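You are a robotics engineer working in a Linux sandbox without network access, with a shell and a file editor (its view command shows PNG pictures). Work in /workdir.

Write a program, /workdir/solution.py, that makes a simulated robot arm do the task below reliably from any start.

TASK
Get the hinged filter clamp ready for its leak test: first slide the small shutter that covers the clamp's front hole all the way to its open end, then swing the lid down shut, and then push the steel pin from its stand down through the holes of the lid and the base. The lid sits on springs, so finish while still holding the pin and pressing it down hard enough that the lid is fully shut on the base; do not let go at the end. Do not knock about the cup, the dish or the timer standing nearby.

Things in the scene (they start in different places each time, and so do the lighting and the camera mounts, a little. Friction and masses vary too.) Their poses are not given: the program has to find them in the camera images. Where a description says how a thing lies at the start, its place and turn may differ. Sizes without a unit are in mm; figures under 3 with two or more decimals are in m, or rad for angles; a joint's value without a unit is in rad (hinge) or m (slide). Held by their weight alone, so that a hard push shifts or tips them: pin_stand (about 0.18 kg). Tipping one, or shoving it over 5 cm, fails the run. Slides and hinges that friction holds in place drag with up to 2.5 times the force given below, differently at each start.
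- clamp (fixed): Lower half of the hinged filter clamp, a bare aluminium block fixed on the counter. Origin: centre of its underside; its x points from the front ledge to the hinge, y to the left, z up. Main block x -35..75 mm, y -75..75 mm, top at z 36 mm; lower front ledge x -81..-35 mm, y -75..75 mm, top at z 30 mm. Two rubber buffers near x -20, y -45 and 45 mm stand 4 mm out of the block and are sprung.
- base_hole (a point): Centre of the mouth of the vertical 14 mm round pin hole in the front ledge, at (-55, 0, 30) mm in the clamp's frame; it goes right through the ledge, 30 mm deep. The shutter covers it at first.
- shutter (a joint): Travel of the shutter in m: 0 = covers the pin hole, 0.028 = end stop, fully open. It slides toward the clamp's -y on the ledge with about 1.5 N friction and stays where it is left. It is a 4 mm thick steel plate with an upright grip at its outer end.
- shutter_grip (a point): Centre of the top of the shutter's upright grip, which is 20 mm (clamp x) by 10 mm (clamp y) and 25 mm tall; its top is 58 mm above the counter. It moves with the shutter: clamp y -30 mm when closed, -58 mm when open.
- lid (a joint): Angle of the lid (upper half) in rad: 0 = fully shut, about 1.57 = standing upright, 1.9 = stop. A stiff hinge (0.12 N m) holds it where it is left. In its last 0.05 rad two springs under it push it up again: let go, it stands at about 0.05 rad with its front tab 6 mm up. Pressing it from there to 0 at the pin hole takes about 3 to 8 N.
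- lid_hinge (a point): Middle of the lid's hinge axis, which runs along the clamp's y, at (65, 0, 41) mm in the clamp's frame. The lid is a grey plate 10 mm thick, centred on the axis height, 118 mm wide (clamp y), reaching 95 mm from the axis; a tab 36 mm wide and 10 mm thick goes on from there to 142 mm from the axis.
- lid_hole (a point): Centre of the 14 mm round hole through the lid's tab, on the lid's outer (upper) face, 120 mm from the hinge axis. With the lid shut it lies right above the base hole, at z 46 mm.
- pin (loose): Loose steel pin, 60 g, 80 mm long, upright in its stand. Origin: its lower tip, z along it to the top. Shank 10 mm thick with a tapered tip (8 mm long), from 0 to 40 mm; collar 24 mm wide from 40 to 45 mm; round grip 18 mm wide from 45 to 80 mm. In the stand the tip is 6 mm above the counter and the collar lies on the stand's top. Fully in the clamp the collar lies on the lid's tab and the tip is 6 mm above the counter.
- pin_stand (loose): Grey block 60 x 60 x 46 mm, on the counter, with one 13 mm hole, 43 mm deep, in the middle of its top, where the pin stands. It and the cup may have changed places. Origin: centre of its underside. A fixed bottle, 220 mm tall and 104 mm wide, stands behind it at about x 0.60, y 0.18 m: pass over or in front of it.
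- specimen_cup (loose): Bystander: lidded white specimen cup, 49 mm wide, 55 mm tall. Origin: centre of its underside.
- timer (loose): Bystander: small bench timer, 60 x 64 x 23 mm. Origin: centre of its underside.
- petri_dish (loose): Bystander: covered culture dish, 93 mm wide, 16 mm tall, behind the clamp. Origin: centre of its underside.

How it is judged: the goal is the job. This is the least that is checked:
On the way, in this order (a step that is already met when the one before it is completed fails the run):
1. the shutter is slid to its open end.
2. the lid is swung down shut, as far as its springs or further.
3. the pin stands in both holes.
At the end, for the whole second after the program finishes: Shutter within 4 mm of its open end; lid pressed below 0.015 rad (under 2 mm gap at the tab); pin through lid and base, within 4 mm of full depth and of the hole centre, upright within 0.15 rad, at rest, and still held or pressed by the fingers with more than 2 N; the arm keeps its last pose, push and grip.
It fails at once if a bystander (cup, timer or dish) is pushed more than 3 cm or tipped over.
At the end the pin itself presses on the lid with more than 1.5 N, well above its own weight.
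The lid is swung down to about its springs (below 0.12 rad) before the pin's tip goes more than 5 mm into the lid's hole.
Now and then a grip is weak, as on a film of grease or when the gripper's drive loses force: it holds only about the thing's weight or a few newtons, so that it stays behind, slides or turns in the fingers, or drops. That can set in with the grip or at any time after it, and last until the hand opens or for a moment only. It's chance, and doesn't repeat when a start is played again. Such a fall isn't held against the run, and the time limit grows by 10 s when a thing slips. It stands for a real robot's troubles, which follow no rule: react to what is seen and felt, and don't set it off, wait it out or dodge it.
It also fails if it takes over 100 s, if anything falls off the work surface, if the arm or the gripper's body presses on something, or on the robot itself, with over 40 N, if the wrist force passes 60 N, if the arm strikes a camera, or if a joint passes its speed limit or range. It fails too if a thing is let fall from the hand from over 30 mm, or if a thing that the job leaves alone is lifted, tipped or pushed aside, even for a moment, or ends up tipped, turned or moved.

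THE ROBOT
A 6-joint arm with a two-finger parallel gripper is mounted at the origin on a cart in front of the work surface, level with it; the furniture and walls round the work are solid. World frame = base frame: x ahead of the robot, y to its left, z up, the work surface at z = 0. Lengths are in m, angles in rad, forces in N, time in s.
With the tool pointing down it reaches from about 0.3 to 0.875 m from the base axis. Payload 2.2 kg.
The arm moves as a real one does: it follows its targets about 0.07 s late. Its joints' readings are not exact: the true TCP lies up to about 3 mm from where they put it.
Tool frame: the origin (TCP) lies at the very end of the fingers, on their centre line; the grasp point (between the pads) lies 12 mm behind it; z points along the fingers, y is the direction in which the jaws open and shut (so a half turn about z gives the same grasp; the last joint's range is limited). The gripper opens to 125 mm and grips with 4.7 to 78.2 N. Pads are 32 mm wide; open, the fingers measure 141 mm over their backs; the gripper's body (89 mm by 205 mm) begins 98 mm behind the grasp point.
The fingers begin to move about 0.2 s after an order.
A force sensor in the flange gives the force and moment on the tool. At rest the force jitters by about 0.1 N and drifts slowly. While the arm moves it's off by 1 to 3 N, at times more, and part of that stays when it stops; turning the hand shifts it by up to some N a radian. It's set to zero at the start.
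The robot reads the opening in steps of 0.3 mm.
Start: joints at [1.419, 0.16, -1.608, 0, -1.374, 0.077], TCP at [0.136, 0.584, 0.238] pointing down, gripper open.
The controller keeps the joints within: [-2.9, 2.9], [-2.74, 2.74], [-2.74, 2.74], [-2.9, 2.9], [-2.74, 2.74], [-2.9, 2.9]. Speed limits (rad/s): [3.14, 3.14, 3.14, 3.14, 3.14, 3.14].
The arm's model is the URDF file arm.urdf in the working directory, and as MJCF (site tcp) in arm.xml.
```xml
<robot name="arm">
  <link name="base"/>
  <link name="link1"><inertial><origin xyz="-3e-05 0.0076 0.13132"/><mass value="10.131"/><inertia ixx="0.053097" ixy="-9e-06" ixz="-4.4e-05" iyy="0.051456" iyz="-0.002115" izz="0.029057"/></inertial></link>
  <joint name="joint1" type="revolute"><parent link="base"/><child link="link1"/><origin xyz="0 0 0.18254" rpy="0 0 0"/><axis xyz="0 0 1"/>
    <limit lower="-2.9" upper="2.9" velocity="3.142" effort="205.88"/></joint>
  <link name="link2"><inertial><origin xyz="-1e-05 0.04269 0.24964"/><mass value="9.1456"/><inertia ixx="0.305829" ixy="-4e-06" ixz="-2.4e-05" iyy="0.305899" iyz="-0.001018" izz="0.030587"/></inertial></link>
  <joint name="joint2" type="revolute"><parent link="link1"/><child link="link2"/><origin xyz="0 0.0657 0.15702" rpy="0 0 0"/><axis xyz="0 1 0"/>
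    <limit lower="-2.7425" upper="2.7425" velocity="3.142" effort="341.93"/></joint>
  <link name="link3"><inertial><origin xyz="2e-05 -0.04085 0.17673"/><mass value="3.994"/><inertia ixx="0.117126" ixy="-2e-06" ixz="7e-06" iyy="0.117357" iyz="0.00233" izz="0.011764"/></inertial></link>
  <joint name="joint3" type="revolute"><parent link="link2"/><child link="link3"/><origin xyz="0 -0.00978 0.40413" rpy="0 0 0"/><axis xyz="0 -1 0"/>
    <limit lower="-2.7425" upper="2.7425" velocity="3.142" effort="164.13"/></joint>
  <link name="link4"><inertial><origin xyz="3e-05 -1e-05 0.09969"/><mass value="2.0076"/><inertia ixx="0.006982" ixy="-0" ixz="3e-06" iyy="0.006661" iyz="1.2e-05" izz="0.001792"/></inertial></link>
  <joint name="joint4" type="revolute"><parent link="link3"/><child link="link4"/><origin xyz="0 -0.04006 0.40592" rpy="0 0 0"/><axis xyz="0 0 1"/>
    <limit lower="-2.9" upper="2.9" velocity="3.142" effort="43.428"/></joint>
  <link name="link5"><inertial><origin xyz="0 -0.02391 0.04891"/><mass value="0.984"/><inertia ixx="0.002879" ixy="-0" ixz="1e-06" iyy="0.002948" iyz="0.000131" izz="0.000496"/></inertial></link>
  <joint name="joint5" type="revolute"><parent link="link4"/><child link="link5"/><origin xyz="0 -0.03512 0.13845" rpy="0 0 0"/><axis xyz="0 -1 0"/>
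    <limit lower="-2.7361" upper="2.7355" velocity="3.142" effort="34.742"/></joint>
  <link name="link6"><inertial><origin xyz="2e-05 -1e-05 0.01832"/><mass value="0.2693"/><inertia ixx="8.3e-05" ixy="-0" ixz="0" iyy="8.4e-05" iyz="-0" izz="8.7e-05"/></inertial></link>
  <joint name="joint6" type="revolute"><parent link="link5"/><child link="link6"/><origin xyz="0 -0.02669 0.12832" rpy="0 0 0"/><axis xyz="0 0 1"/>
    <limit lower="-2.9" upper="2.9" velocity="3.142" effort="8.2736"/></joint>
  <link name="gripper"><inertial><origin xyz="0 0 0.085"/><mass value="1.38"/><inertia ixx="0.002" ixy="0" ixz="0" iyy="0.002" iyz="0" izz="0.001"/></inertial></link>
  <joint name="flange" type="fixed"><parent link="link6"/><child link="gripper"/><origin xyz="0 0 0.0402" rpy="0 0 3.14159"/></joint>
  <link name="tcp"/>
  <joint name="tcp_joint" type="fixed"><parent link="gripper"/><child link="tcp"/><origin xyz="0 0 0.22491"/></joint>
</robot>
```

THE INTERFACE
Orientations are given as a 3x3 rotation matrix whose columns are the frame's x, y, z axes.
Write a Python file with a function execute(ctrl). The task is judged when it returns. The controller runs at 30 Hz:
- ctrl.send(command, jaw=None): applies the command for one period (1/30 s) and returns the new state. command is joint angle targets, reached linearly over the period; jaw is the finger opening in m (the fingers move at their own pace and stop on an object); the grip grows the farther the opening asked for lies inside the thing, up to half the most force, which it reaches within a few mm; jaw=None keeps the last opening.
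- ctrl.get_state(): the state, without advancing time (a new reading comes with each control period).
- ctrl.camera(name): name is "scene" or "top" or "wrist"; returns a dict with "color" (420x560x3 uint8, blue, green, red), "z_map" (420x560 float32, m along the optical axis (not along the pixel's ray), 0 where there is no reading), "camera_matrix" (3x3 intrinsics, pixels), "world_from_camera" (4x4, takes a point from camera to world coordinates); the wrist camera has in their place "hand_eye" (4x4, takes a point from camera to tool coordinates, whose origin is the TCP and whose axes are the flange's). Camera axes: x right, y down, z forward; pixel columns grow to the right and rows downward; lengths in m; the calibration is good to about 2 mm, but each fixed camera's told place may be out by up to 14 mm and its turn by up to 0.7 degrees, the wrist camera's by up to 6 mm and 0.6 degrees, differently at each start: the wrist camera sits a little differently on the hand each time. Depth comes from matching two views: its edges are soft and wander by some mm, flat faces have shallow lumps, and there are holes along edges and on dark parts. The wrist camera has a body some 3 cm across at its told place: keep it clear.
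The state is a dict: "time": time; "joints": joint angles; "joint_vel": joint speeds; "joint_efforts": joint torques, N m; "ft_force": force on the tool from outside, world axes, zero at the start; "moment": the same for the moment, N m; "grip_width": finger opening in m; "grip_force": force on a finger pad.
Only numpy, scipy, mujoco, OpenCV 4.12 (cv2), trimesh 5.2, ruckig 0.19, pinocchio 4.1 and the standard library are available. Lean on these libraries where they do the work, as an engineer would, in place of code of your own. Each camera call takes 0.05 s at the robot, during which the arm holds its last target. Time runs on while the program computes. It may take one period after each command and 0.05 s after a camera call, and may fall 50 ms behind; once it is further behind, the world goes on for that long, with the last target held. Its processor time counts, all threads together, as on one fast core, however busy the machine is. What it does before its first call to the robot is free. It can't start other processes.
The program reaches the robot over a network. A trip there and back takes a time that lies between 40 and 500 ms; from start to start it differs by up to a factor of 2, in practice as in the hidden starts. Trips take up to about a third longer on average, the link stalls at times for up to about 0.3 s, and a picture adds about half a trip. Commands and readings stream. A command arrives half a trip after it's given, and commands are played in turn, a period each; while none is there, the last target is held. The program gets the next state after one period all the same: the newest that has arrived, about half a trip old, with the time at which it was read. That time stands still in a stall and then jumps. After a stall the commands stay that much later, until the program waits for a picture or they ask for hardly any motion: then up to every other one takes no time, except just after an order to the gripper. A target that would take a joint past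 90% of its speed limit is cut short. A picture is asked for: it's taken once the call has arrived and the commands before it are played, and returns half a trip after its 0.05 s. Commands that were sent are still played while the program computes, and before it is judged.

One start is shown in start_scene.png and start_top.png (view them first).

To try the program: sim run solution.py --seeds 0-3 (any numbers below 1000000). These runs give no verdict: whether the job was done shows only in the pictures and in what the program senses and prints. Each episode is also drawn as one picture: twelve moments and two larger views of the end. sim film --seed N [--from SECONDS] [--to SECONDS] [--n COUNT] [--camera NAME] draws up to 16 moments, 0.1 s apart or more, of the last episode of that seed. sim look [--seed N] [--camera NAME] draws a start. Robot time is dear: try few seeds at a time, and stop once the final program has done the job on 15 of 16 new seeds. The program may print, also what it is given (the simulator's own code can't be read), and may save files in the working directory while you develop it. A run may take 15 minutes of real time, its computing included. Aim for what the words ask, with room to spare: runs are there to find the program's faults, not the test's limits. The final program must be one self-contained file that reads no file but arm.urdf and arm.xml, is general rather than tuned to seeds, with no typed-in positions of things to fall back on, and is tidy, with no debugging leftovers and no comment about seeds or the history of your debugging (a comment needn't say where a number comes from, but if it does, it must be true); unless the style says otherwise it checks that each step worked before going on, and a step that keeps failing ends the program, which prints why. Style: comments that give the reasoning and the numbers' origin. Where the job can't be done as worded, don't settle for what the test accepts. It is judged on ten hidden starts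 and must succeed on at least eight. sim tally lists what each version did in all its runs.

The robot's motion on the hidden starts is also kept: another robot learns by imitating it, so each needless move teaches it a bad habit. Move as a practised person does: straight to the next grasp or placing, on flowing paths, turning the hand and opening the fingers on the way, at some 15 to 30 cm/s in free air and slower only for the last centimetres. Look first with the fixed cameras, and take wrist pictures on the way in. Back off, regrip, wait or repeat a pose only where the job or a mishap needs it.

View /workdir/start_scene.png

View /workdir/start_top.png

```bash
cd /workdir; ls -la; cat arm.xml; sim --help; sim run --help; nproc
```

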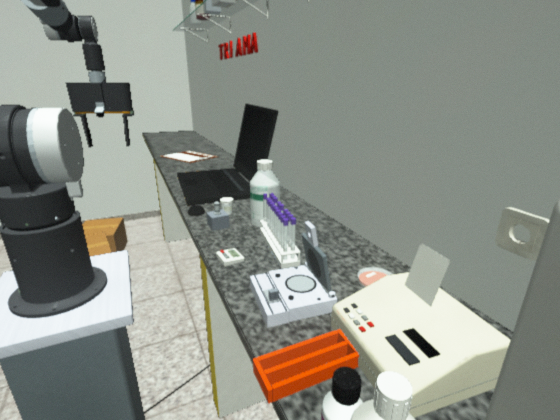

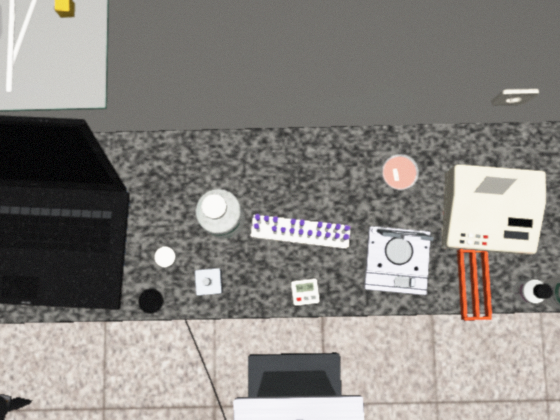

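```text
total 752
drwxr-xr-x  3 agent agent   4096 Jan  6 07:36 .
drwxr-xr-x 23 root  root    4096 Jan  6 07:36 ..
-rw-r--r--  1 agent agent   3061 Jan  1  1970 arm.urdf
-rw-r--r--  1 agent agent   2096 Jan  1  1970 arm.xml
drwxr-xr-x  2 agent agent   4096 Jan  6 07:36 pics
-rw-r--r--  1 agent agent 371103 Jan  1  1970 start_scene.png
-rw-r--r--  1 agent agent 373082 Jan  1  1970 start_top.png
<mujoco model="arm">
  <compiler angle="radian" eulerseq="XYZ"/>
  <worldbody>
    <body name="link1" pos="0 0 0.18254" euler="0 0 0">
      <joint name="joint1" axis="0 0 1" range="-2.9 2.9" armature="5.01"/>
      <inertial pos="-3e-05 0.0076 0.13132" mass="10.131" fullinertia="0.053097 0.051456 0.029057 -9e-06 -4.4e-05 -0.002115"/>
      <body name="link2" pos="0 0.0657 0.15702" euler="0 0 0">
        <joint name="joint2" axis="0 1 0" range="-2.7425 2.7425" armature="8.65"/>
        <inertial pos="-1e-05 0.04269 0.24964" mass="9.1456" fullinertia="0.305829 0.305899 0.030587 -4e-06 -2.4e-05 -0.001018"/>
        <body name="link3" pos="0 -0.00978 0.40413" euler="0 0 0">
          <joint name="joint3" axis="0 -1 0" range="-2.7425 2.7425" armature="2.92"/>
          <inertial pos="2e-05 -0.04085 0.17673" mass="3.994" fullinertia="0.117126 0.117357 0.011764 -2e-06 7e-06 0.00233"/>
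          <body name="link4" pos="0 -0.04006 0.40592" euler="0 0 0">
            <joint name="joint4" axis="0 0 1" range="-2.9 2.9" armature="0.319"/>
            <inertial pos="3e-05 -1e-05 0.09969" mass="2.0076" fullinertia="0.006982 0.006661 0.001792 -0 3e-06 1.2e-05"/>
            <body name="link5" pos="0 -0.03512 0.13845" euler="0 0 0">
              <joint name="joint5" axis="0 -1 0" range="-2.7361 2.7355" armature="0.213"/>
              <inertial pos="0 -0.02391 0.04891" mass="0.984" fullinertia="0.002879 0.002948 0.000496 -0 1e-06 0.000131"/>
              <body name="link6" pos="0 -0.02669 0.12832" euler="0 0 0">
                <joint name="joint6" axis="0 0 1" range="-2.9 2.9" armature="0.0207"/>
                <inertial pos="2e-05 -1e-05 0.01832" mass="0.2693" fullinertia="8.3e-05 8.4e-05 8.7e-05 -0 0 -0"/>
                <body name="gripper" pos="0 0 0.0402" euler="0 0 3.14159">
                  <inertial pos="0 0 0.085" mass="1.38" diaginertia="0.002 0.002 0.001"/>
                  <site name="tcp" pos="0 0 0.22491"/>
                </body>
              </body>
            </body>
          </body>
        </body>
      </body>
    </body>
  </worldbody>
</mujoco>usage: sim [-h] {run,look,film,tally} ...

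positional arguments:
  {run,look,film,tally}

options:
  -h, --help            show this help message and exit
usage: sim run [-h] [--seeds SEEDS] [--film] program

positional arguments:
  program

options:
  -h, --help     show this help message and exit
  --seeds SEEDS
  --film
4
```

```bash
cd /workdir; mkdir -p data; cat > cap.py <<'E'
import numpy as np, pickle, time, os
def execute(ctrl):
    s=ctrl.get_state(); print(s)
    d={}
    for n in ['top','scene','wrist']:
        d[n]=ctrl.camera(n); print(n, ctrl.get_state()['time'], {k:v for k,v in d[n].items() if k not in('color','z_map')})
    d['s']=s
    i=len(os.listdir('data'))
    pickle.dump(d,open(f'data/cap{i}.pkl','wb'))
E
sim run cap.py --seeds 0-1; sim look --help; sim film --help; ls pics data
```

```text
seed 0: ran (1.97 s)
  peaks (forces smoothed over 0.04 s; joint_speed as a share of its limit): {'wrist_N': 0.17, 'joint_speed': 0.0}
  printed:
    {'time': 0.0, 'joints': array([ 1.41874413,  0.16650808, -1.60787503,  0.00245156, -1.37378463,
            0.07668771]), 'joint_vel': array([ 1.72981707e-03, -5.29709050e-04, -6.50389662e-04, -9.66053474e-05,
           -1.55540078e-03,  2.46741385e-04]), 'joint_efforts': array([ 1.72145035e-02, -3.99737995e+01,  3.39474104e+01, -1.86116752e+00,
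            3.56607058e-02,  7.39786428e-03]), 'ft_force': array([0., 0., 0.]), 'moment': array([-4.59878132e-05, -6.47063224e-04,  3.91415273e-04]), 'grip_force': 0.0, 'grip_width': 0.12495500000000001}
    top 0.1667 {'camera_matrix': array([[560.29841263,   0.        , 279.26164445],
           [  0.        , 560.29841263, 220.42760795],
           [  0.        ,   0.        ,   1.        ]]), 'world_from_camera': array([[-3.04085196e-03, -9.92222702e-01,  1.24438192e-01,
             4.22869426e-01],
           [-9.99994528e-01,  2.85514372e-03, -1.67068409e-03,
             3.88258906e-02],
           [ 1.30240176e-03, -1.24442592e-01, -9.92225955e-01,
             1.42421753e+00],
           [ 0.00000000e+00,  0.00000000e+00,  0.00000000e+00,
             1.00000000e+00]])}
    scene 0.3917 {'camera_matrix': array([[330.31311292,   0.        , 277.75527057],
           [  0.        , 330.31311292, 210.0182481 ],
           [  0.        ,   0.        ,   1.        ]]), 'world_from_camera': array([[ 0.90763142, -0.17293362,  0.38249073,  0.18537866],
           [-0.41829329, -0.29629436,  0.85862703, -0.83520362],
           [-0.03515563, -0.93931018, -0.34126304,  0.45874089],
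           [ 0.        ,  0.        ,  0.        ,  1.        ]])}
    wrist 0.6167 {'camera_matrix': array([[377.32144026,   0.        , 272.63306587],
           [  0.        , 377.32144026, 213.26645128],
           [  0.        ,   0.        ,   1.        ]]), 'hand_eye': array([[-1.77070288e-05, -9.76247863e-01, -2.16656661e-01,
             6.99558856e-02],
           [ 9.99999926e-01,  6.58836266e-05, -3.78597993e-04,
             1.63434690e-02],
           [ 3.83879609e-04, -2.16656652e-01,  9.76247790e-01,
            -2.05354445e-01],
           [ 0.00000000e+00,  0.00000000e+00,  0.00000000e+00,
             1.00000000e+00]])}
seed 1: ran (1.96 s)
  peaks (forces smoothed over 0.04 s; joint_speed as a share of its limit): {'wrist_N': 0.17, 'joint_speed': 0.0}
  printed:
    {'time': 0.0, 'joints': array([ 1.4187492 ,  0.16651273, -1.6078821 ,  0.00244651, -1.3737832 ,
            0.07670113]), 'joint_vel': array([ 9.46354301e-04,  2.25775649e-05, -4.83290559e-04,  3.27766546e-04,
            6.24731564e-04,  1.23529149e-03]), 'joint_efforts': array([ 2.16660585e-02, -4.00007181e+01,  3.39575703e+01, -1.85811897e+00,
            5.83448396e-02,  1.83029567e-02]), 'ft_force': array([0., 0., 0.]), 'moment': array([0.00749983, 0.0049996 , 0.00282602]), 'grip_force': 0.0, 'grip_width': 0.12495500000000001}
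    top 0.1583 {'camera_matrix': array([[560.29841263,   0.        , 279.26164445],
           [  0.        , 560.29841263, 220.42760795],
           [  0.        ,   0.        ,   1.        ]]), 'world_from_camera': array([[-1.89345190e-02, -9.94736569e-01,  1.00700759e-01,
             4.12751445e-01],
           [-9.99820548e-01,  1.88982812e-02, -1.31389045e-03,
             3.11551707e-02],
           [-5.96096390e-04, -1.00707566e-01, -9.94915891e-01,
             1.41338182e+00],
           [ 0.00000000e+00,  0.00000000e+00,  0.00000000e+00,
             1.00000000e+00]])}
    scene 0.3917 {'camera_matrix': array([[330.31311292,   0.        , 277.75527057],
           [  0.        , 330.31311292, 210.0182481 ],
           [  0.        ,   0.        ,   1.        ]]), 'world_from_camera': array([[ 0.90719877, -0.14754145,  0.39398213,  0.20501068],
           [-0.42069464, -0.31251298,  0.85167579, -0.814482  ],
           [-0.00253295, -0.9383854 , -0.34558128,  0.45374835],
           [ 0.        ,  0.        ,  0.        ,  1.        ]])}
    wrist 0.6083 {'camera_matrix': array([[377.32144026,   0.        , 272.63306587],
           [  0.        , 377.32144026, 213.26645128],
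           [  0.        ,   0.        ,   1.        ]]), 'hand_eye': array([[-1.77070288e-05, -9.76247863e-01, -2.16656661e-01,
             6.99555758e-02],
           [ 9.99999926e-01,  6.58836266e-05, -3.78597993e-04,
             1.63460494e-02],
           [ 3.83879609e-04, -2.16656652e-01,  9.76247790e-01,
            -2.05355768e-01],
           [ 0.00000000e+00,  0.00000000e+00,  0.00000000e+00,
             1.00000000e+00]])}
2 run
usage: sim look [-h] [--seed SEED] [--camera CAMERA]

options:
  -h, --help       show this help message and exit
  --seed SEED
  --camera CAMERA
usage: sim film [-h] [--seed SEED] [--from START] [--to STOP] [--n N]
                [--camera CAMERA]

options:
  -h, --help       show this help message and exit
  --seed SEED
  --from START
  --to STOP
  --n N
  --camera CAMERA
data:
cap0.pkl
cap1.pkl

pics:
```

```bash
cd /workdir; sim run cap.py --seeds 2-7 | grep seed; cat > v.py <<'E'
import numpy as np, pickle, cv2
rows=[]
for i in range(8):
    d=pickle.load(open(f'data/cap{i}.pkl','rb'))['top']
    c=d['color'];z=d['z_map'];K=d['camera_matrix'];T=d['world_from_camera']
    v,u=np.mgrid[:420,:560]
    P=np.stack([(u-K[0,2])/K[0,0]*z,(v-K[1,2])/K[1,1]*z,z],-1)@T[:3,:3].T+T[:3,3]
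    h=cv2.applyColorMap(np.clip((P[...,2]+.02)/.12*255,0,255).astype('u1'),cv2.COLORMAP_TURBO);h[z==0]=0
    rows.append(np.hstack([c[140:340,120:510],h[140:340,120:510]]))
cv2.imwrite('a.png',cv2.resize(np.vstack(rows[:4]),None,fx=2,fy=2,interpolation=cv2.INTER_CUBIC))
cv2.imwrite('b.png',cv2.resize(np.vstack(rows[4:]),None,fx=2,fy=2,interpolation=cv2.INTER_CUBIC))
d=pickle.load(open(f'data/cap0.pkl','rb'))
cv2.imwrite('c.png',np.hstack([d['wrist']['color'],cv2.resize(d['scene']['color'][190:330,190:377],(560,420),interpolation=cv2.INTER_CUBIC)]))
E
python v.py; sim look --seed 0; ls pics
```

View /workdir/a.png

View /workdir/b.png

View /workdir/c.png

```text
seed 2: ran (2.23 s)
seed 3: ran (1.89 s)
seed 4: ran (2.13 s)
seed 5: ran (2.14 s)
seed 6: ran (2.1 s)
seed 7: ran (1.92 s)
picture: /workdir/pics/look_1.png
look_1.png
```

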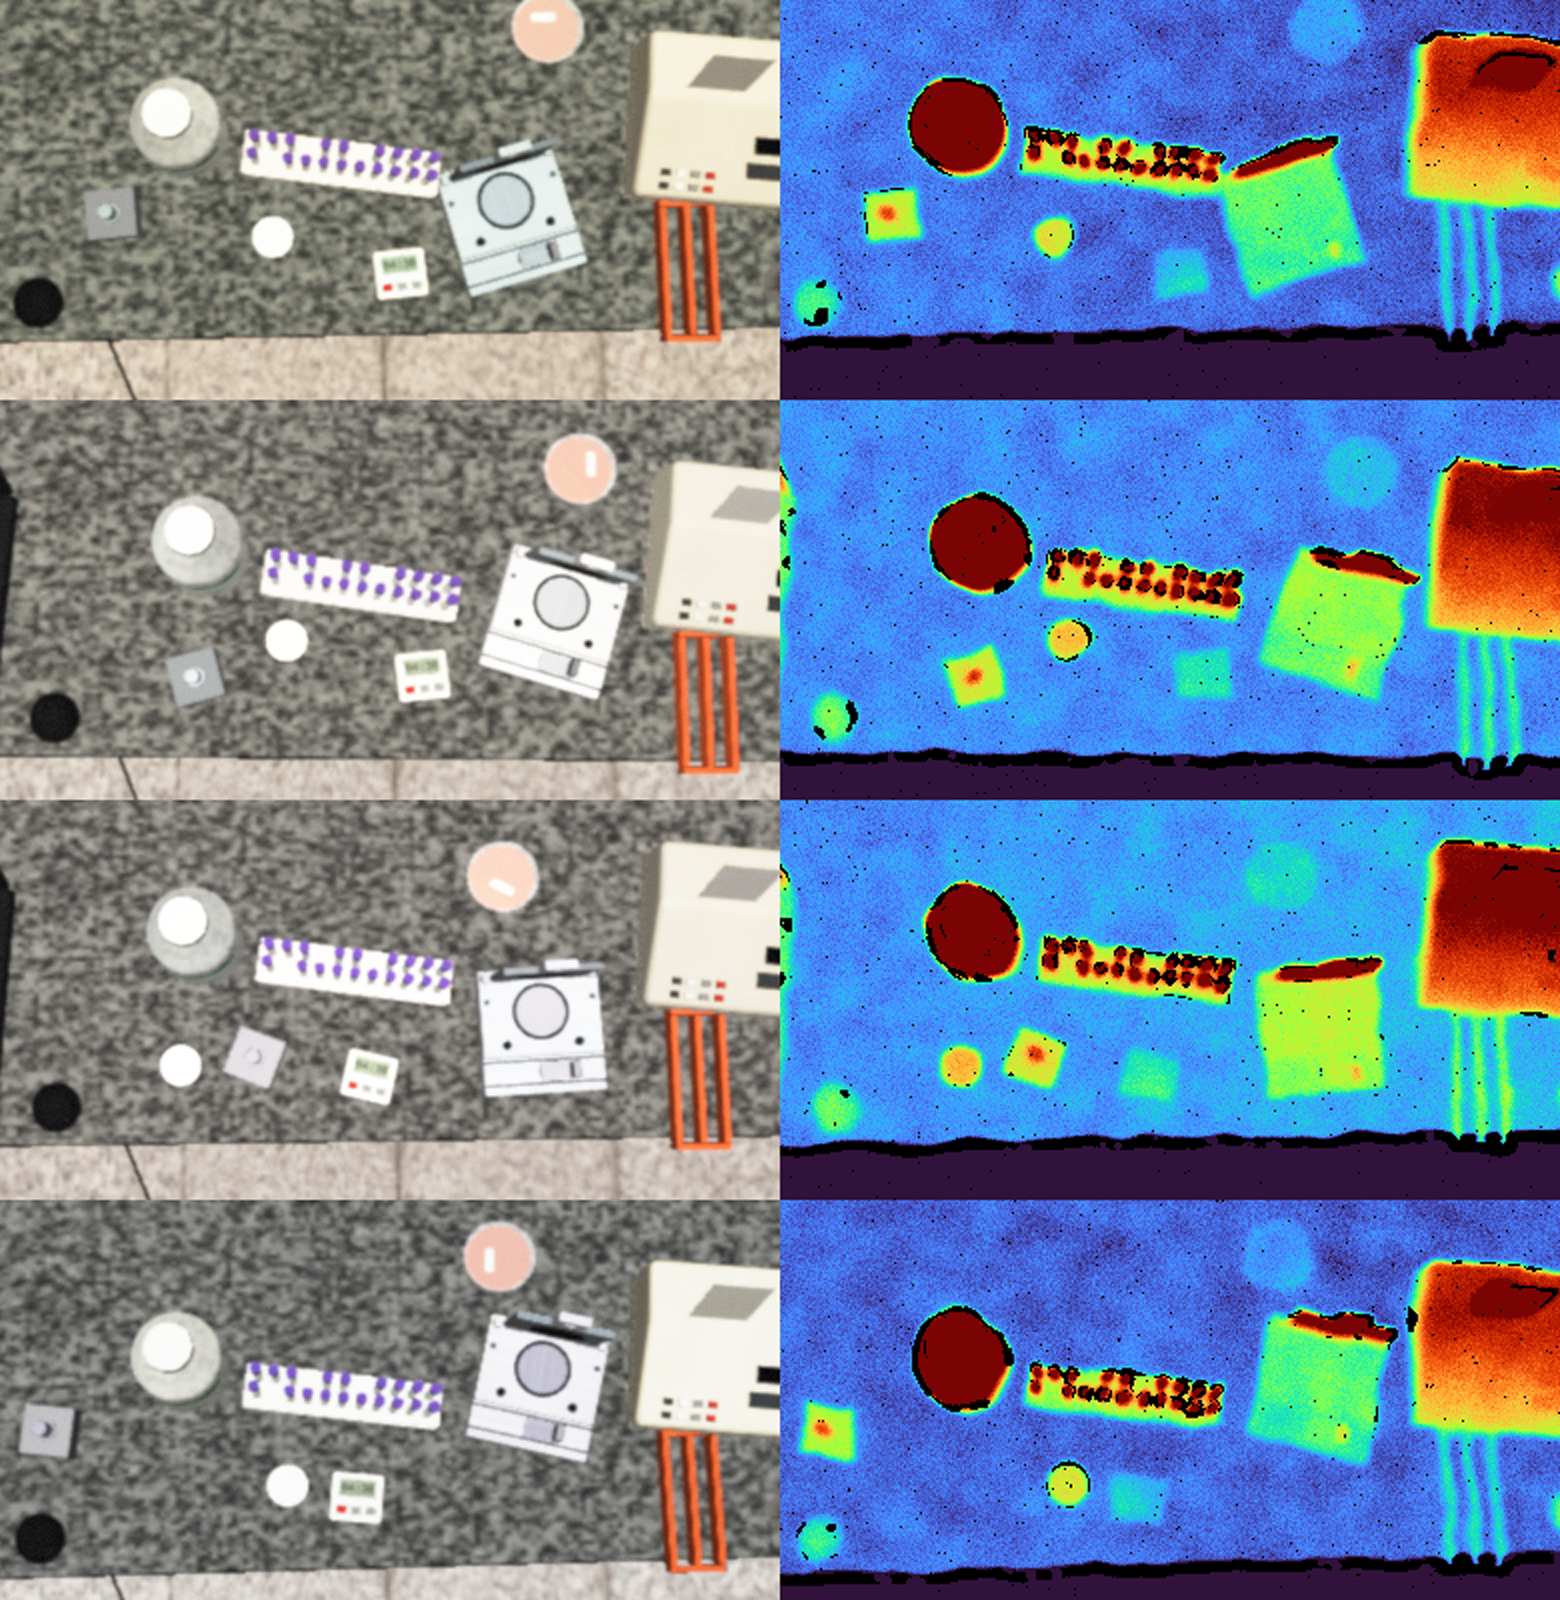

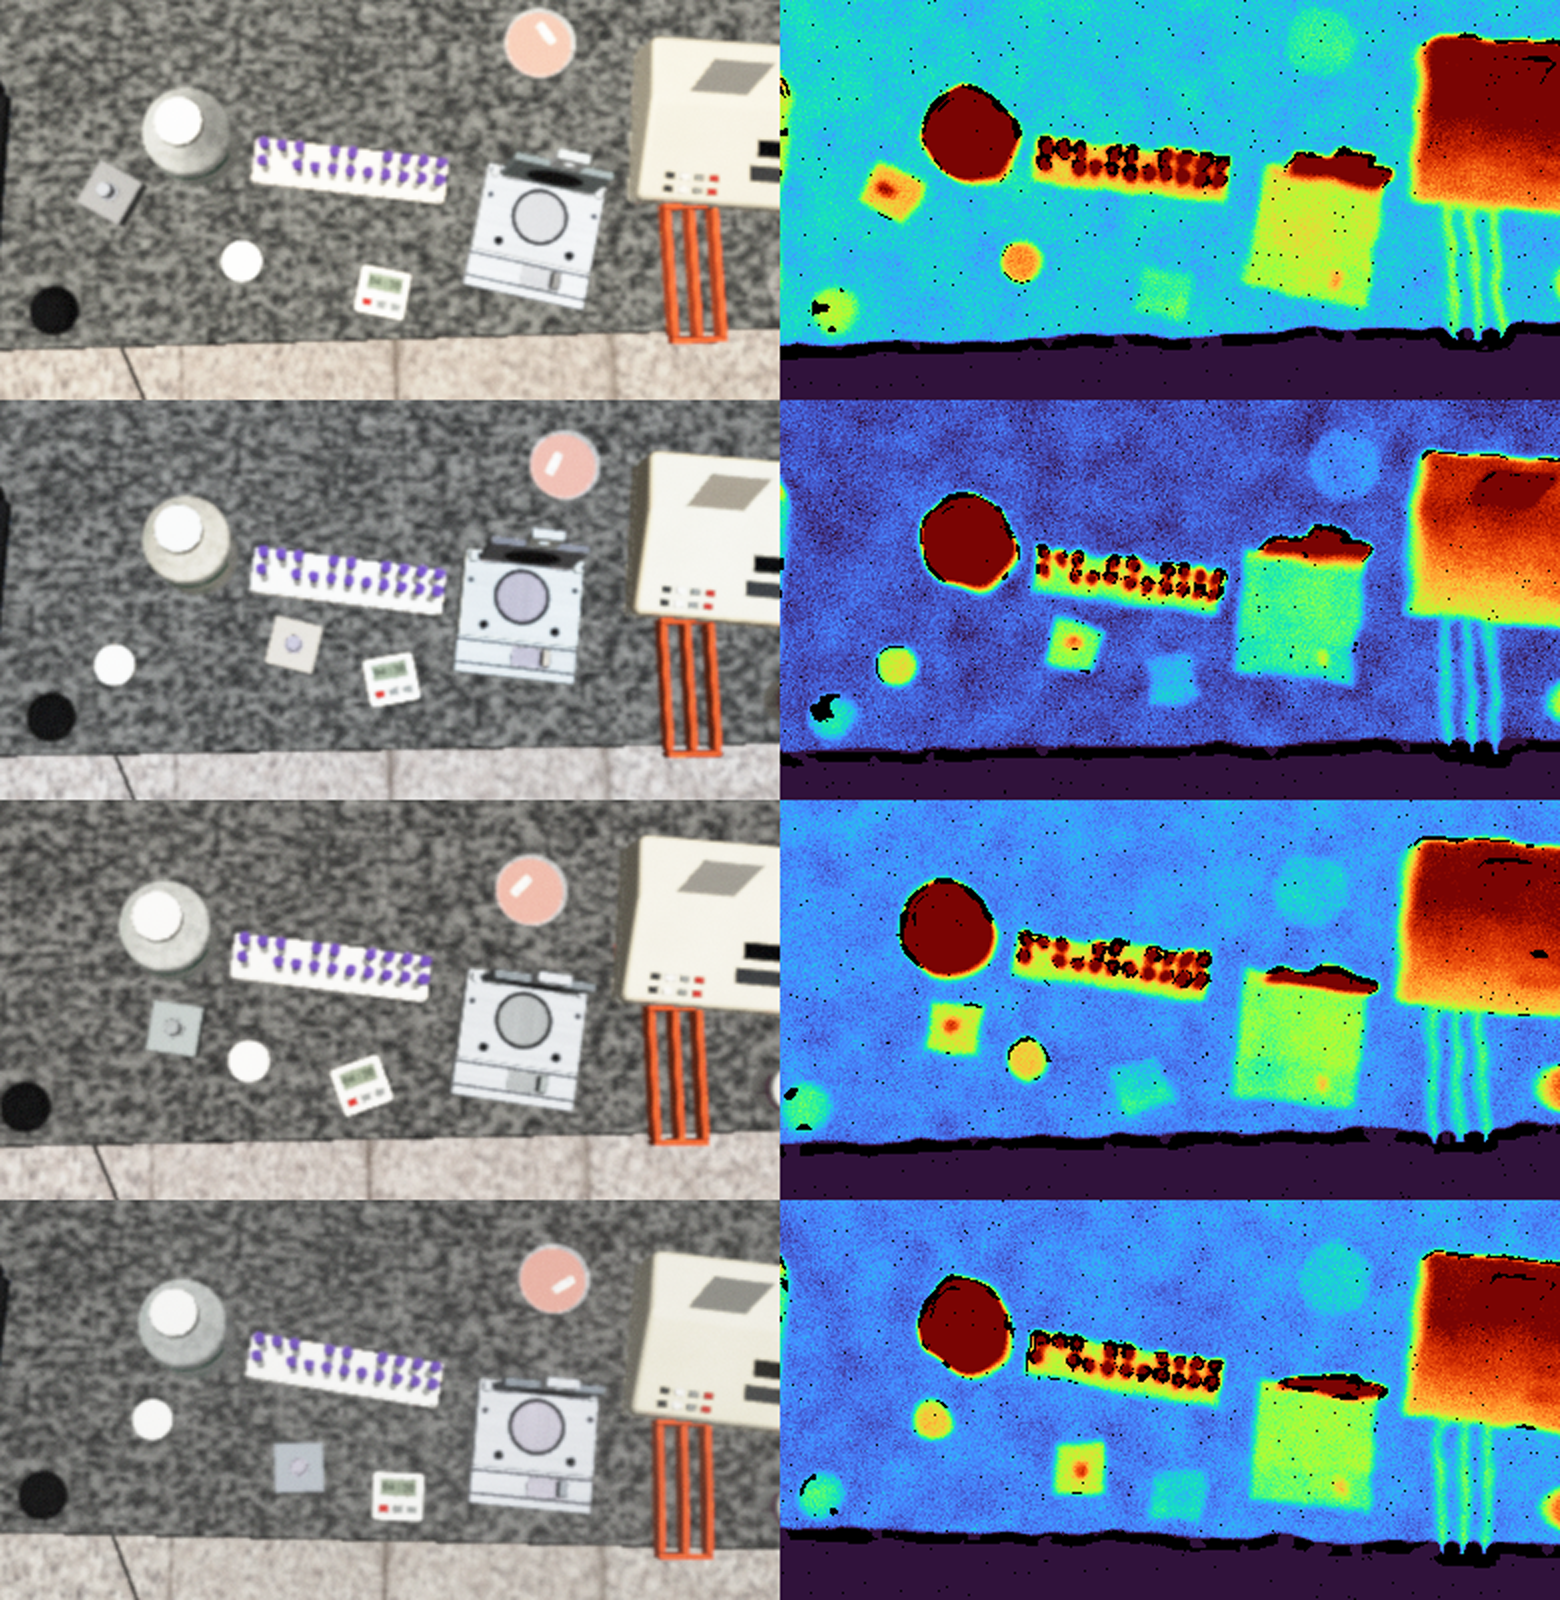

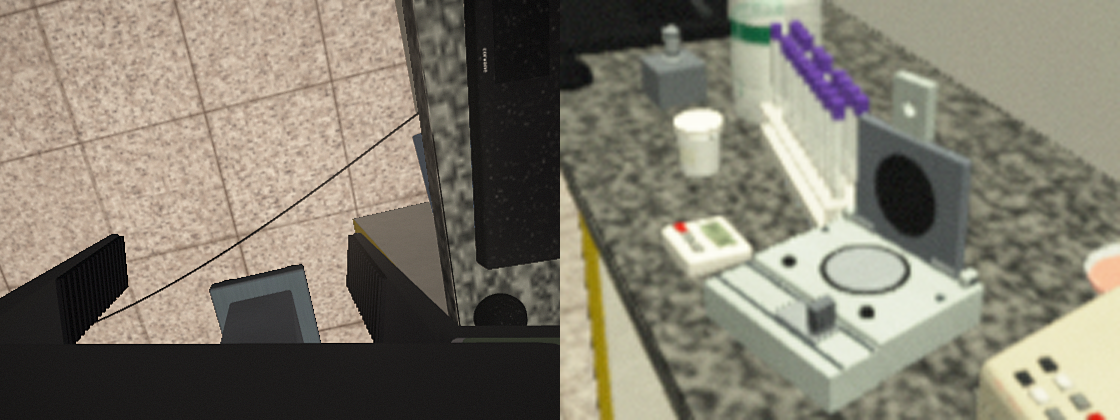

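```bash
cd /workdir; cat > v2.py <<'E'
import numpy as np, pickle, cv2
def cloud(d):
    c=d['color'];z=d['z_map'];K=d['camera_matrix'];T=d['world_from_camera']
    v,u=np.mgrid[:420,:560]
    P=np.stack([(u-K[0,2])/K[0,0]*z,(v-K[1,2])/K[1,1]*z,z],-1)@T[:3,:3].T+T[:3,3]
    return P[z>0],c[z>0]
D=pickle.load(open('data/cap4.pkl','rb'))
P,C=[np.vstack(x) for x in zip(cloud(D['top']),cloud(D['scene']))]
im=np.full((1500,1400,3),255,'u1')
o=np.argsort(P[:,2]); p=P[o]
u=((0.7-p[:,1])*1000).astype(int); v=((1.0-p[:,0])*1000).astype(int); k=(u>=0)&(u<1399)&(v>=0)&(v<749)&(p[:,2]>-.05)
col=cv2.applyColorMap(np.clip(p[:,2]/.3*255,0,255).astype('u1')[:,None],cv2.COLORMAP_TURBO)[:,0]
for a in(0,1):
  for b in (0,1): im[v[k]+a,u[k]+b]=col[k]
o=np.argsort(-P[:,0]); p=P[o];c=C[o]
u=((0.7-p[:,1])*1000).astype(int); v=(1480-p[:,2]*1000).astype(int); k=(u>=0)&(u<1399)&(v>=750)&(v<1499)&(p[:,0]>.36)&(p[:,0]<.78)
for a in(0,1):
  for b in (0,1): im[v[k]+a,u[k]+b]=c[k]
for i in range(0,1400,100):
    cv2.line(im,(i,0),(i,1499),(128,128,128),1);cv2.putText(im,'%.1f'%(.7-i/1000),(i,745),0,.5,(0,0,0))
for i in range(0,750,100):
    cv2.line(im,(0,i),(1399,i),(128,128,128),1);cv2.putText(im,'%.1f'%(1-i/1000),(0,i+12),0,.5,(0,0,0))
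    cv2.line(im,(0,1480-i),(1399,1480-i),(128,128,128),1)
cv2.imwrite('a.png',im)
for i in range(8): print(pickle.load(open(f'data/cap{i}.pkl','rb'))['wrist']['hand_eye'][:3,3])
import mujoco
m=mujoco.MjModel.from_xml_path('arm.xml');d=mujoco.MjData(m)
for q in (D['s']['joints'],[1.419, 0.16, -1.608, 0, -1.374, 0.077]):
  d.qpos[:]=q;mujoco.mj_kinematics(m,d);print(d.site_xpos,d.site_xmat.reshape(3,3))
E
python v2.py
```

View /workdir/a.png

```text
[ 0.06995558  0.01634605 -0.20535577]
[ 0.06995589  0.01634347 -0.20535445]
[ 0.06995505  0.01634374 -0.20535547]
[ 0.06995583  0.01634754 -0.20535604]
[ 0.06995555  0.01634531 -0.20535551]
[ 0.06995557  0.01634347 -0.2053548 ]
[ 0.0699545   0.01634951 -0.20535824]
[ 0.06995525  0.01634547 -0.20535591]
[[0.13497744 0.58377801 0.23446453]] [[ 0.22721686  0.97383834 -0.0033736 ]
 [ 0.97382077 -0.22723405 -0.00614713]
 [-0.0067529  -0.00188855 -0.99997542]]
[[0.1358543  0.58421901 0.23844088]] [[ 2.26802786e-01  9.73940703e-01 -6.15964973e-05]
 [ 9.73940620e-01 -2.26802792e-01 -4.02662340e-04]
 [-4.06139500e-04  3.13336097e-05 -9.99999917e-01]]
```

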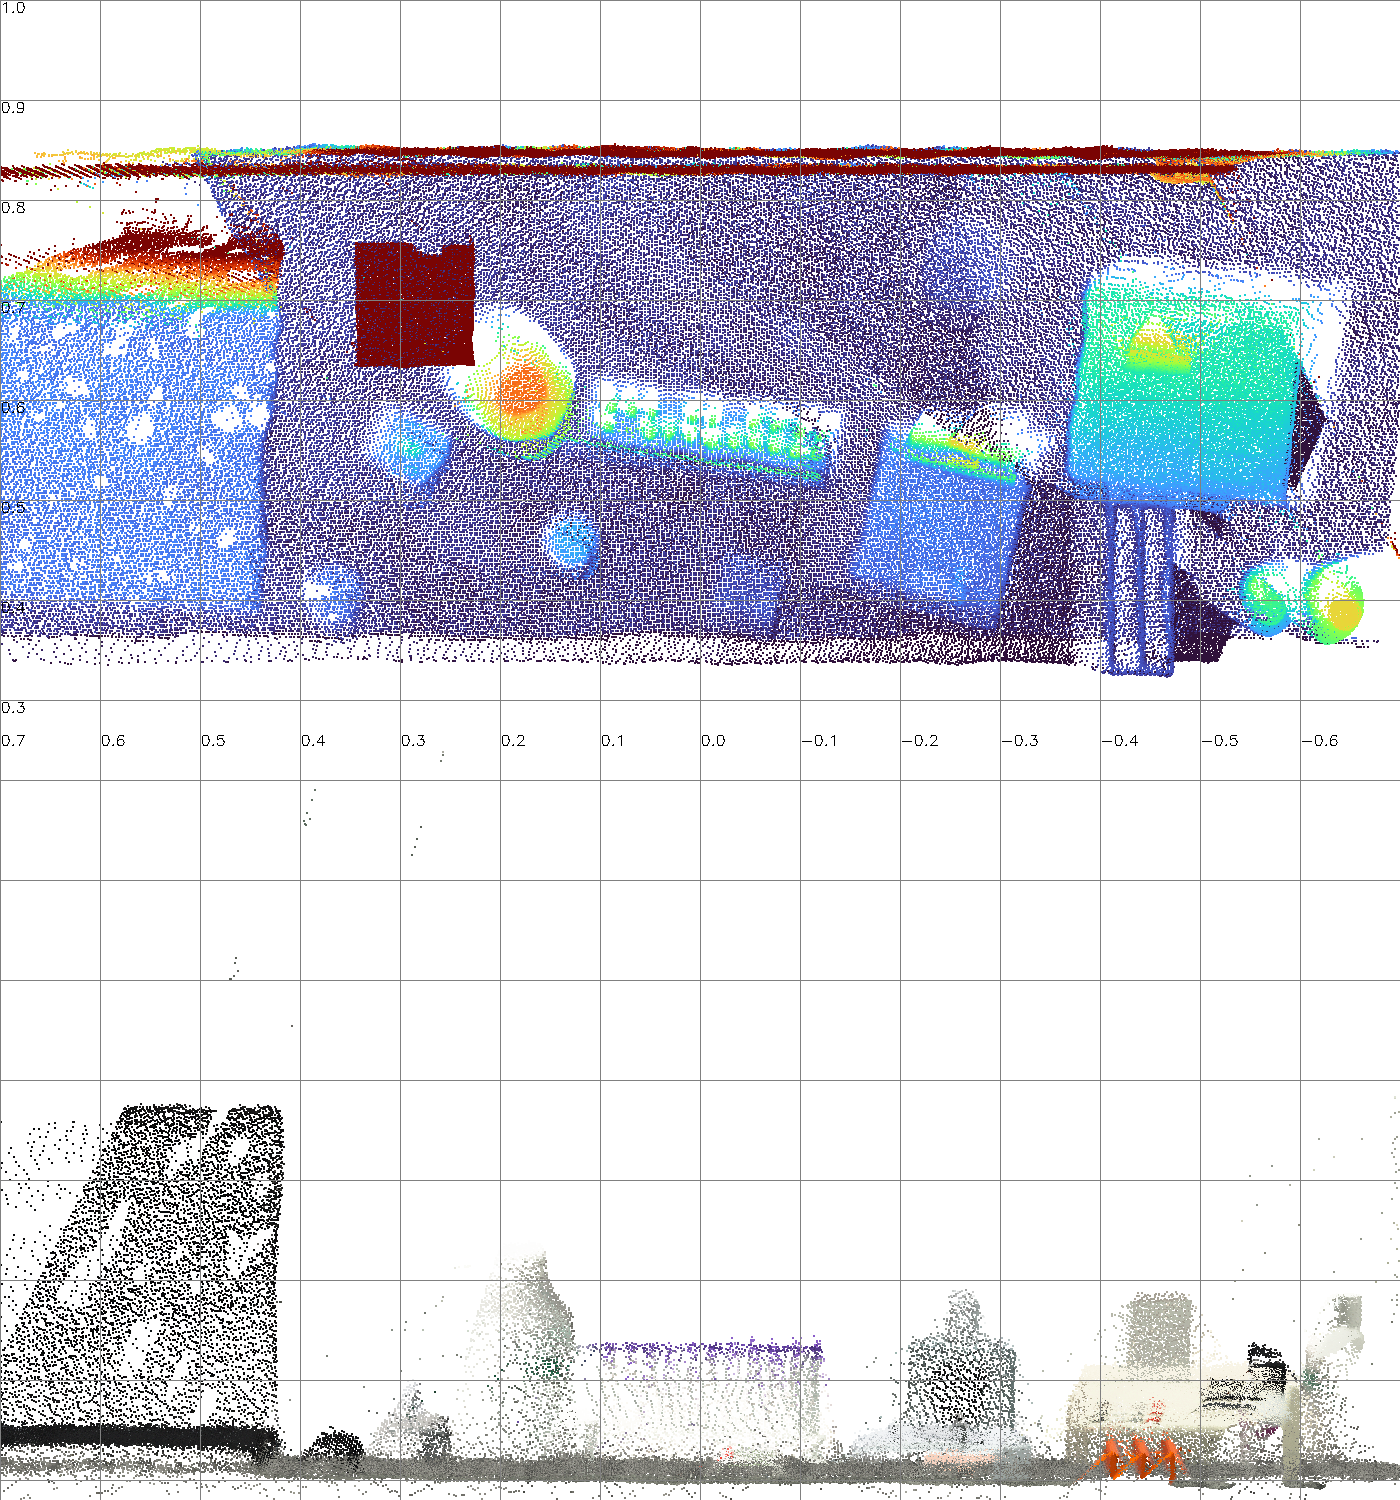

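```bash
cd /workdir; cat > lib.py <<'E'
import numpy as np, cv2, mujoco
from scipy.spatial.transform import Rotation as Rot
M=mujoco.MjModel.from_xml_path('arm.xml');D=mujoco.MjData(M)
def fk(q):
    D.qpos[:]=q;mujoco.mj_kinematics(M,D);T=np.eye(4);T[:3,3]=D.site_xpos[0];T[:3,:3]=D.site_xmat[0].reshape(3,3);return T
def ik(p,R,q):
    q=np.array(q,float);J=np.zeros((6,6))
    for _ in range(30):
        T=fk(q);e=np.r_[p-T[:3,3],cv2.Rodrigues(R@T[:3,:3].T)[0].ravel()]
        if np.abs(e).max()<1e-6:break
        mujoco.mj_comPos(M,D);mujoco.mj_jacSite(M,D,J[:3],J[3:],0);q+=np.clip(np.linalg.solve(J,e),-.3,.3)
    return q
def down(y): c,s=np.cos(y),np.sin(y);return np.array([[c,s,0],[s,-c,0],[0,0,-1.]])
def rz(y): c,s=np.cos(y),np.sin(y);return np.array([[c,-s,0],[s,c,0],[0,0,1.]])
def cloud(d,T):
    z=d['z_map'];K=d['camera_matrix'];v,u=np.mgrid[:420,:560]
    return np.stack([(u-K[0,2])/K[0,0]*z,(v-K[1,2])/K[1,1]*z,z],-1)@T[:3,:3].T+T[:3,3]
CELL=.003;X0,Y0=.30,-.6;NX,NY=180,400
def hmap(d):
    P=cloud(d,d['world_from_camera'])[d['z_map']>0]
    P=P[(P[:,0]>X0)&(P[:,0]<X0+NX*CELL)&(P[:,1]>Y0)&(P[:,1]<Y0+NY*CELL)&(P[:,2]>-.04)]
    S=P[::7];pl=np.array([0,0,np.median(S[np.abs(S[:,2])<.03,2])]);A=np.c_[S[:,:2],np.ones(len(S))]
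    for t in(.012,.008,.006):
        k=np.abs(A@pl-S[:,2])<t;pl=np.linalg.lstsq(A[k],S[k,2],rcond=None)[0]
    h=P[:,2]-P[:,:2]@pl[:2]-pl[2]
    H=np.full((NX,NY),-1,np.float32);np.maximum.at(H,(((P[:,0]-X0)/CELL).astype(int),((P[:,1]-Y0)/CELL).astype(int)),h)
    return np.where(H<-.5,cv2.dilate(H,np.ones((3,3))),H)
def coarse(H):
    blk=((H>.022)&(H<.048)).astype('f4');n=40;g=np.mgrid[-n:n+1,-n:n+1]*CELL;best=(-9,)
    for yaw in np.arange(-.8,.81,.04):
        x=np.cos(yaw)*g[0]+np.sin(yaw)*g[1];y=-np.sin(yaw)*g[0]+np.cos(yaw)*g[1]
        i=(x>-.081)&(x<.045)&(abs(y)<.075);o=(x>-.096)&(x<.045)&(abs(y)<.09)&~i
        r=cv2.filter2D(blk,-1,(i/i.sum()-o/o.sum()).astype('f4'),borderType=cv2.BORDER_CONSTANT);_,s,_,(j,i)=cv2.minMaxLoc(r)
        best=max(best,(s,X0+(i+.5)*CELL,Y0+(j+.5)*CELL,yaw))
    n=16;g=np.mgrid[-n:n+1,-n:n+1]*CELL;r=np.hypot(*g)
    f=lambda m,k:cv2.filter2D(m.astype('f4'),-1,(k/k.sum()).astype('f4'),borderType=cv2.BORDER_CONSTANT)
    sc=f((H>.036)&(H<.056),(r>.016)&(r<.028))+f((H>.062)&(H<.1),r<.007)+f(H<.03,(r>.042)&(r<.049))
    _,s,_,(j,i)=cv2.minMaxLoc(sc);sc[i-15:i+15,j-15:j+15]=0
    return best,(s,X0+(i+.5)*CELL,Y0+(j+.5)*CELL,sc.max())
E
cat > t.py <<'E'
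from lib import *;import pickle,time
for i in range(8):
    d=pickle.load(open(f'data/cap{i}.pkl','rb'))['top'];t=time.process_time();print(np.round(coarse(hmap(d)),3).ravel(),time.process_time()-t)
E
python t.py
cat lib.py > ex.py; cat >> ex.py <<'E'
import pickle,os
def execute(ctrl):
    top=ctrl.camera('top');c,s=coarse(hmap(top));print(c,s)
    st=ctrl.get_state();q=st['joints'].copy();log=[];pics=[]
    p=fk(q)[:3,3];yaw=np.arctan2(*fk(q)[1::-1,0])
    def go(p1,y1,T,jaw=None,pic=True):
        nonlocal p,yaw,q
        n=int(T*30)
        for k in range(1,n+1):
            u=k/n;u=u**3*(10-15*u+6*u*u);q=ik(p+(p1-p)*u,down(yaw+(y1-yaw)*u),q);log.append((q.copy(),ctrl.send(q,jaw)))
        p,yaw=p1,y1
        if pic:
            a=ctrl.camera('wrist');s0=ctrl.get_state()
            for k in range(10):log.append((q.copy(),ctrl.send(q)))
            pics.append((a,s0,ctrl.camera('wrist'),ctrl.get_state(),q.copy()))
    C=lambda *x:np.array([c[1],c[2],0])+rz(c[3])@x
    go(np.array([.42,.3,.25]),0,2,.03,False)
    go(np.array([s[1],s[2],.25]),0,1,.04,False)
    go(np.array([s[1]-.01,s[2],.135]),0,1.2,.04)
    go(np.array([.42,s[2],.2]),0,1,0,False)
    go(C(-.055,-.01,.14),c[3],2,0)
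    go(C(-.055,-.01,.09),c[3],1,0)
    go(C(-.055,-.01,.09),c[3],.7,.03)
    go(C(-.055,-.01,.24),c[3],1,0,False)
    go(C(.12,0,.24),c[3],1.2,0)
    pickle.dump((top,c,s,log,pics),open(f'data/ex{len([f for f in os.listdir("data") if f[:2]=="ex"])}.pkl','wb'))
E
sim run ex.py --seeds 1-2
```

```text
[ 0.933  0.452  0.527 -0.04   2.969  0.494  0.287  1.802] 0.286739612
[ 0.862  0.524 -0.259 -0.32   2.958  0.452  0.188  1.913] 0.179410638
[ 0.903  0.484 -0.259  0.08   2.953  0.454  0.098  2.046] 0.18004832800000004
[ 0.902  0.554 -0.253 -0.24   2.912  0.52   0.356  2.032] 0.18168019899999988
[ 0.909  0.484 -0.244 -0.24   2.952  0.554  0.29   1.884] 0.17708384599999993
[ 0.893  0.514 -0.232 -0.12   2.963  0.482  0.055  1.839] 0.18147462999999986
[ 0.888  0.473 -0.25  -0.12   2.959  0.488  0.176  1.929] 0.18265297999999985
[ 0.912  0.478 -0.262 -0.08   2.957  0.434  0.032  1.905] 0.18441516200000008
seed 1: ran (16.67 s, 0.19 s of it while the program computed)
  peaks (forces smoothed over 0.04 s; joint_speed as a share of its limit): {'wrist_N': 2.2, 'joint_speed': 0.22}
  printed:
    (0.9327961802482605, 0.4515, 0.5265000000000001, np.float64(-0.03999999999999937)) (2.9690937995910645, 0.4935, 0.2865000000000001, np.float32(1.8020473))
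seed 2: ran (17.68 s, 0.17 s of it while the program computed)
  peaks (forces smoothed over 0.04 s; joint_speed as a share of its limit): {'wrist_N': 2.11, 'joint_speed': 0.37}
  printed:
    (0.9088491797447205, 0.4845, -0.2445, np.float64(-0.23999999999999955)) (2.952127695083618, 0.5535, 0.2895000000000001, np.float32(1.8835552))
seed 1 drawn, picture: /workdir/pics/film_10_1.png
seed 2 drawn, picture: /workdir/pics/film_10_2.png
2 run
```

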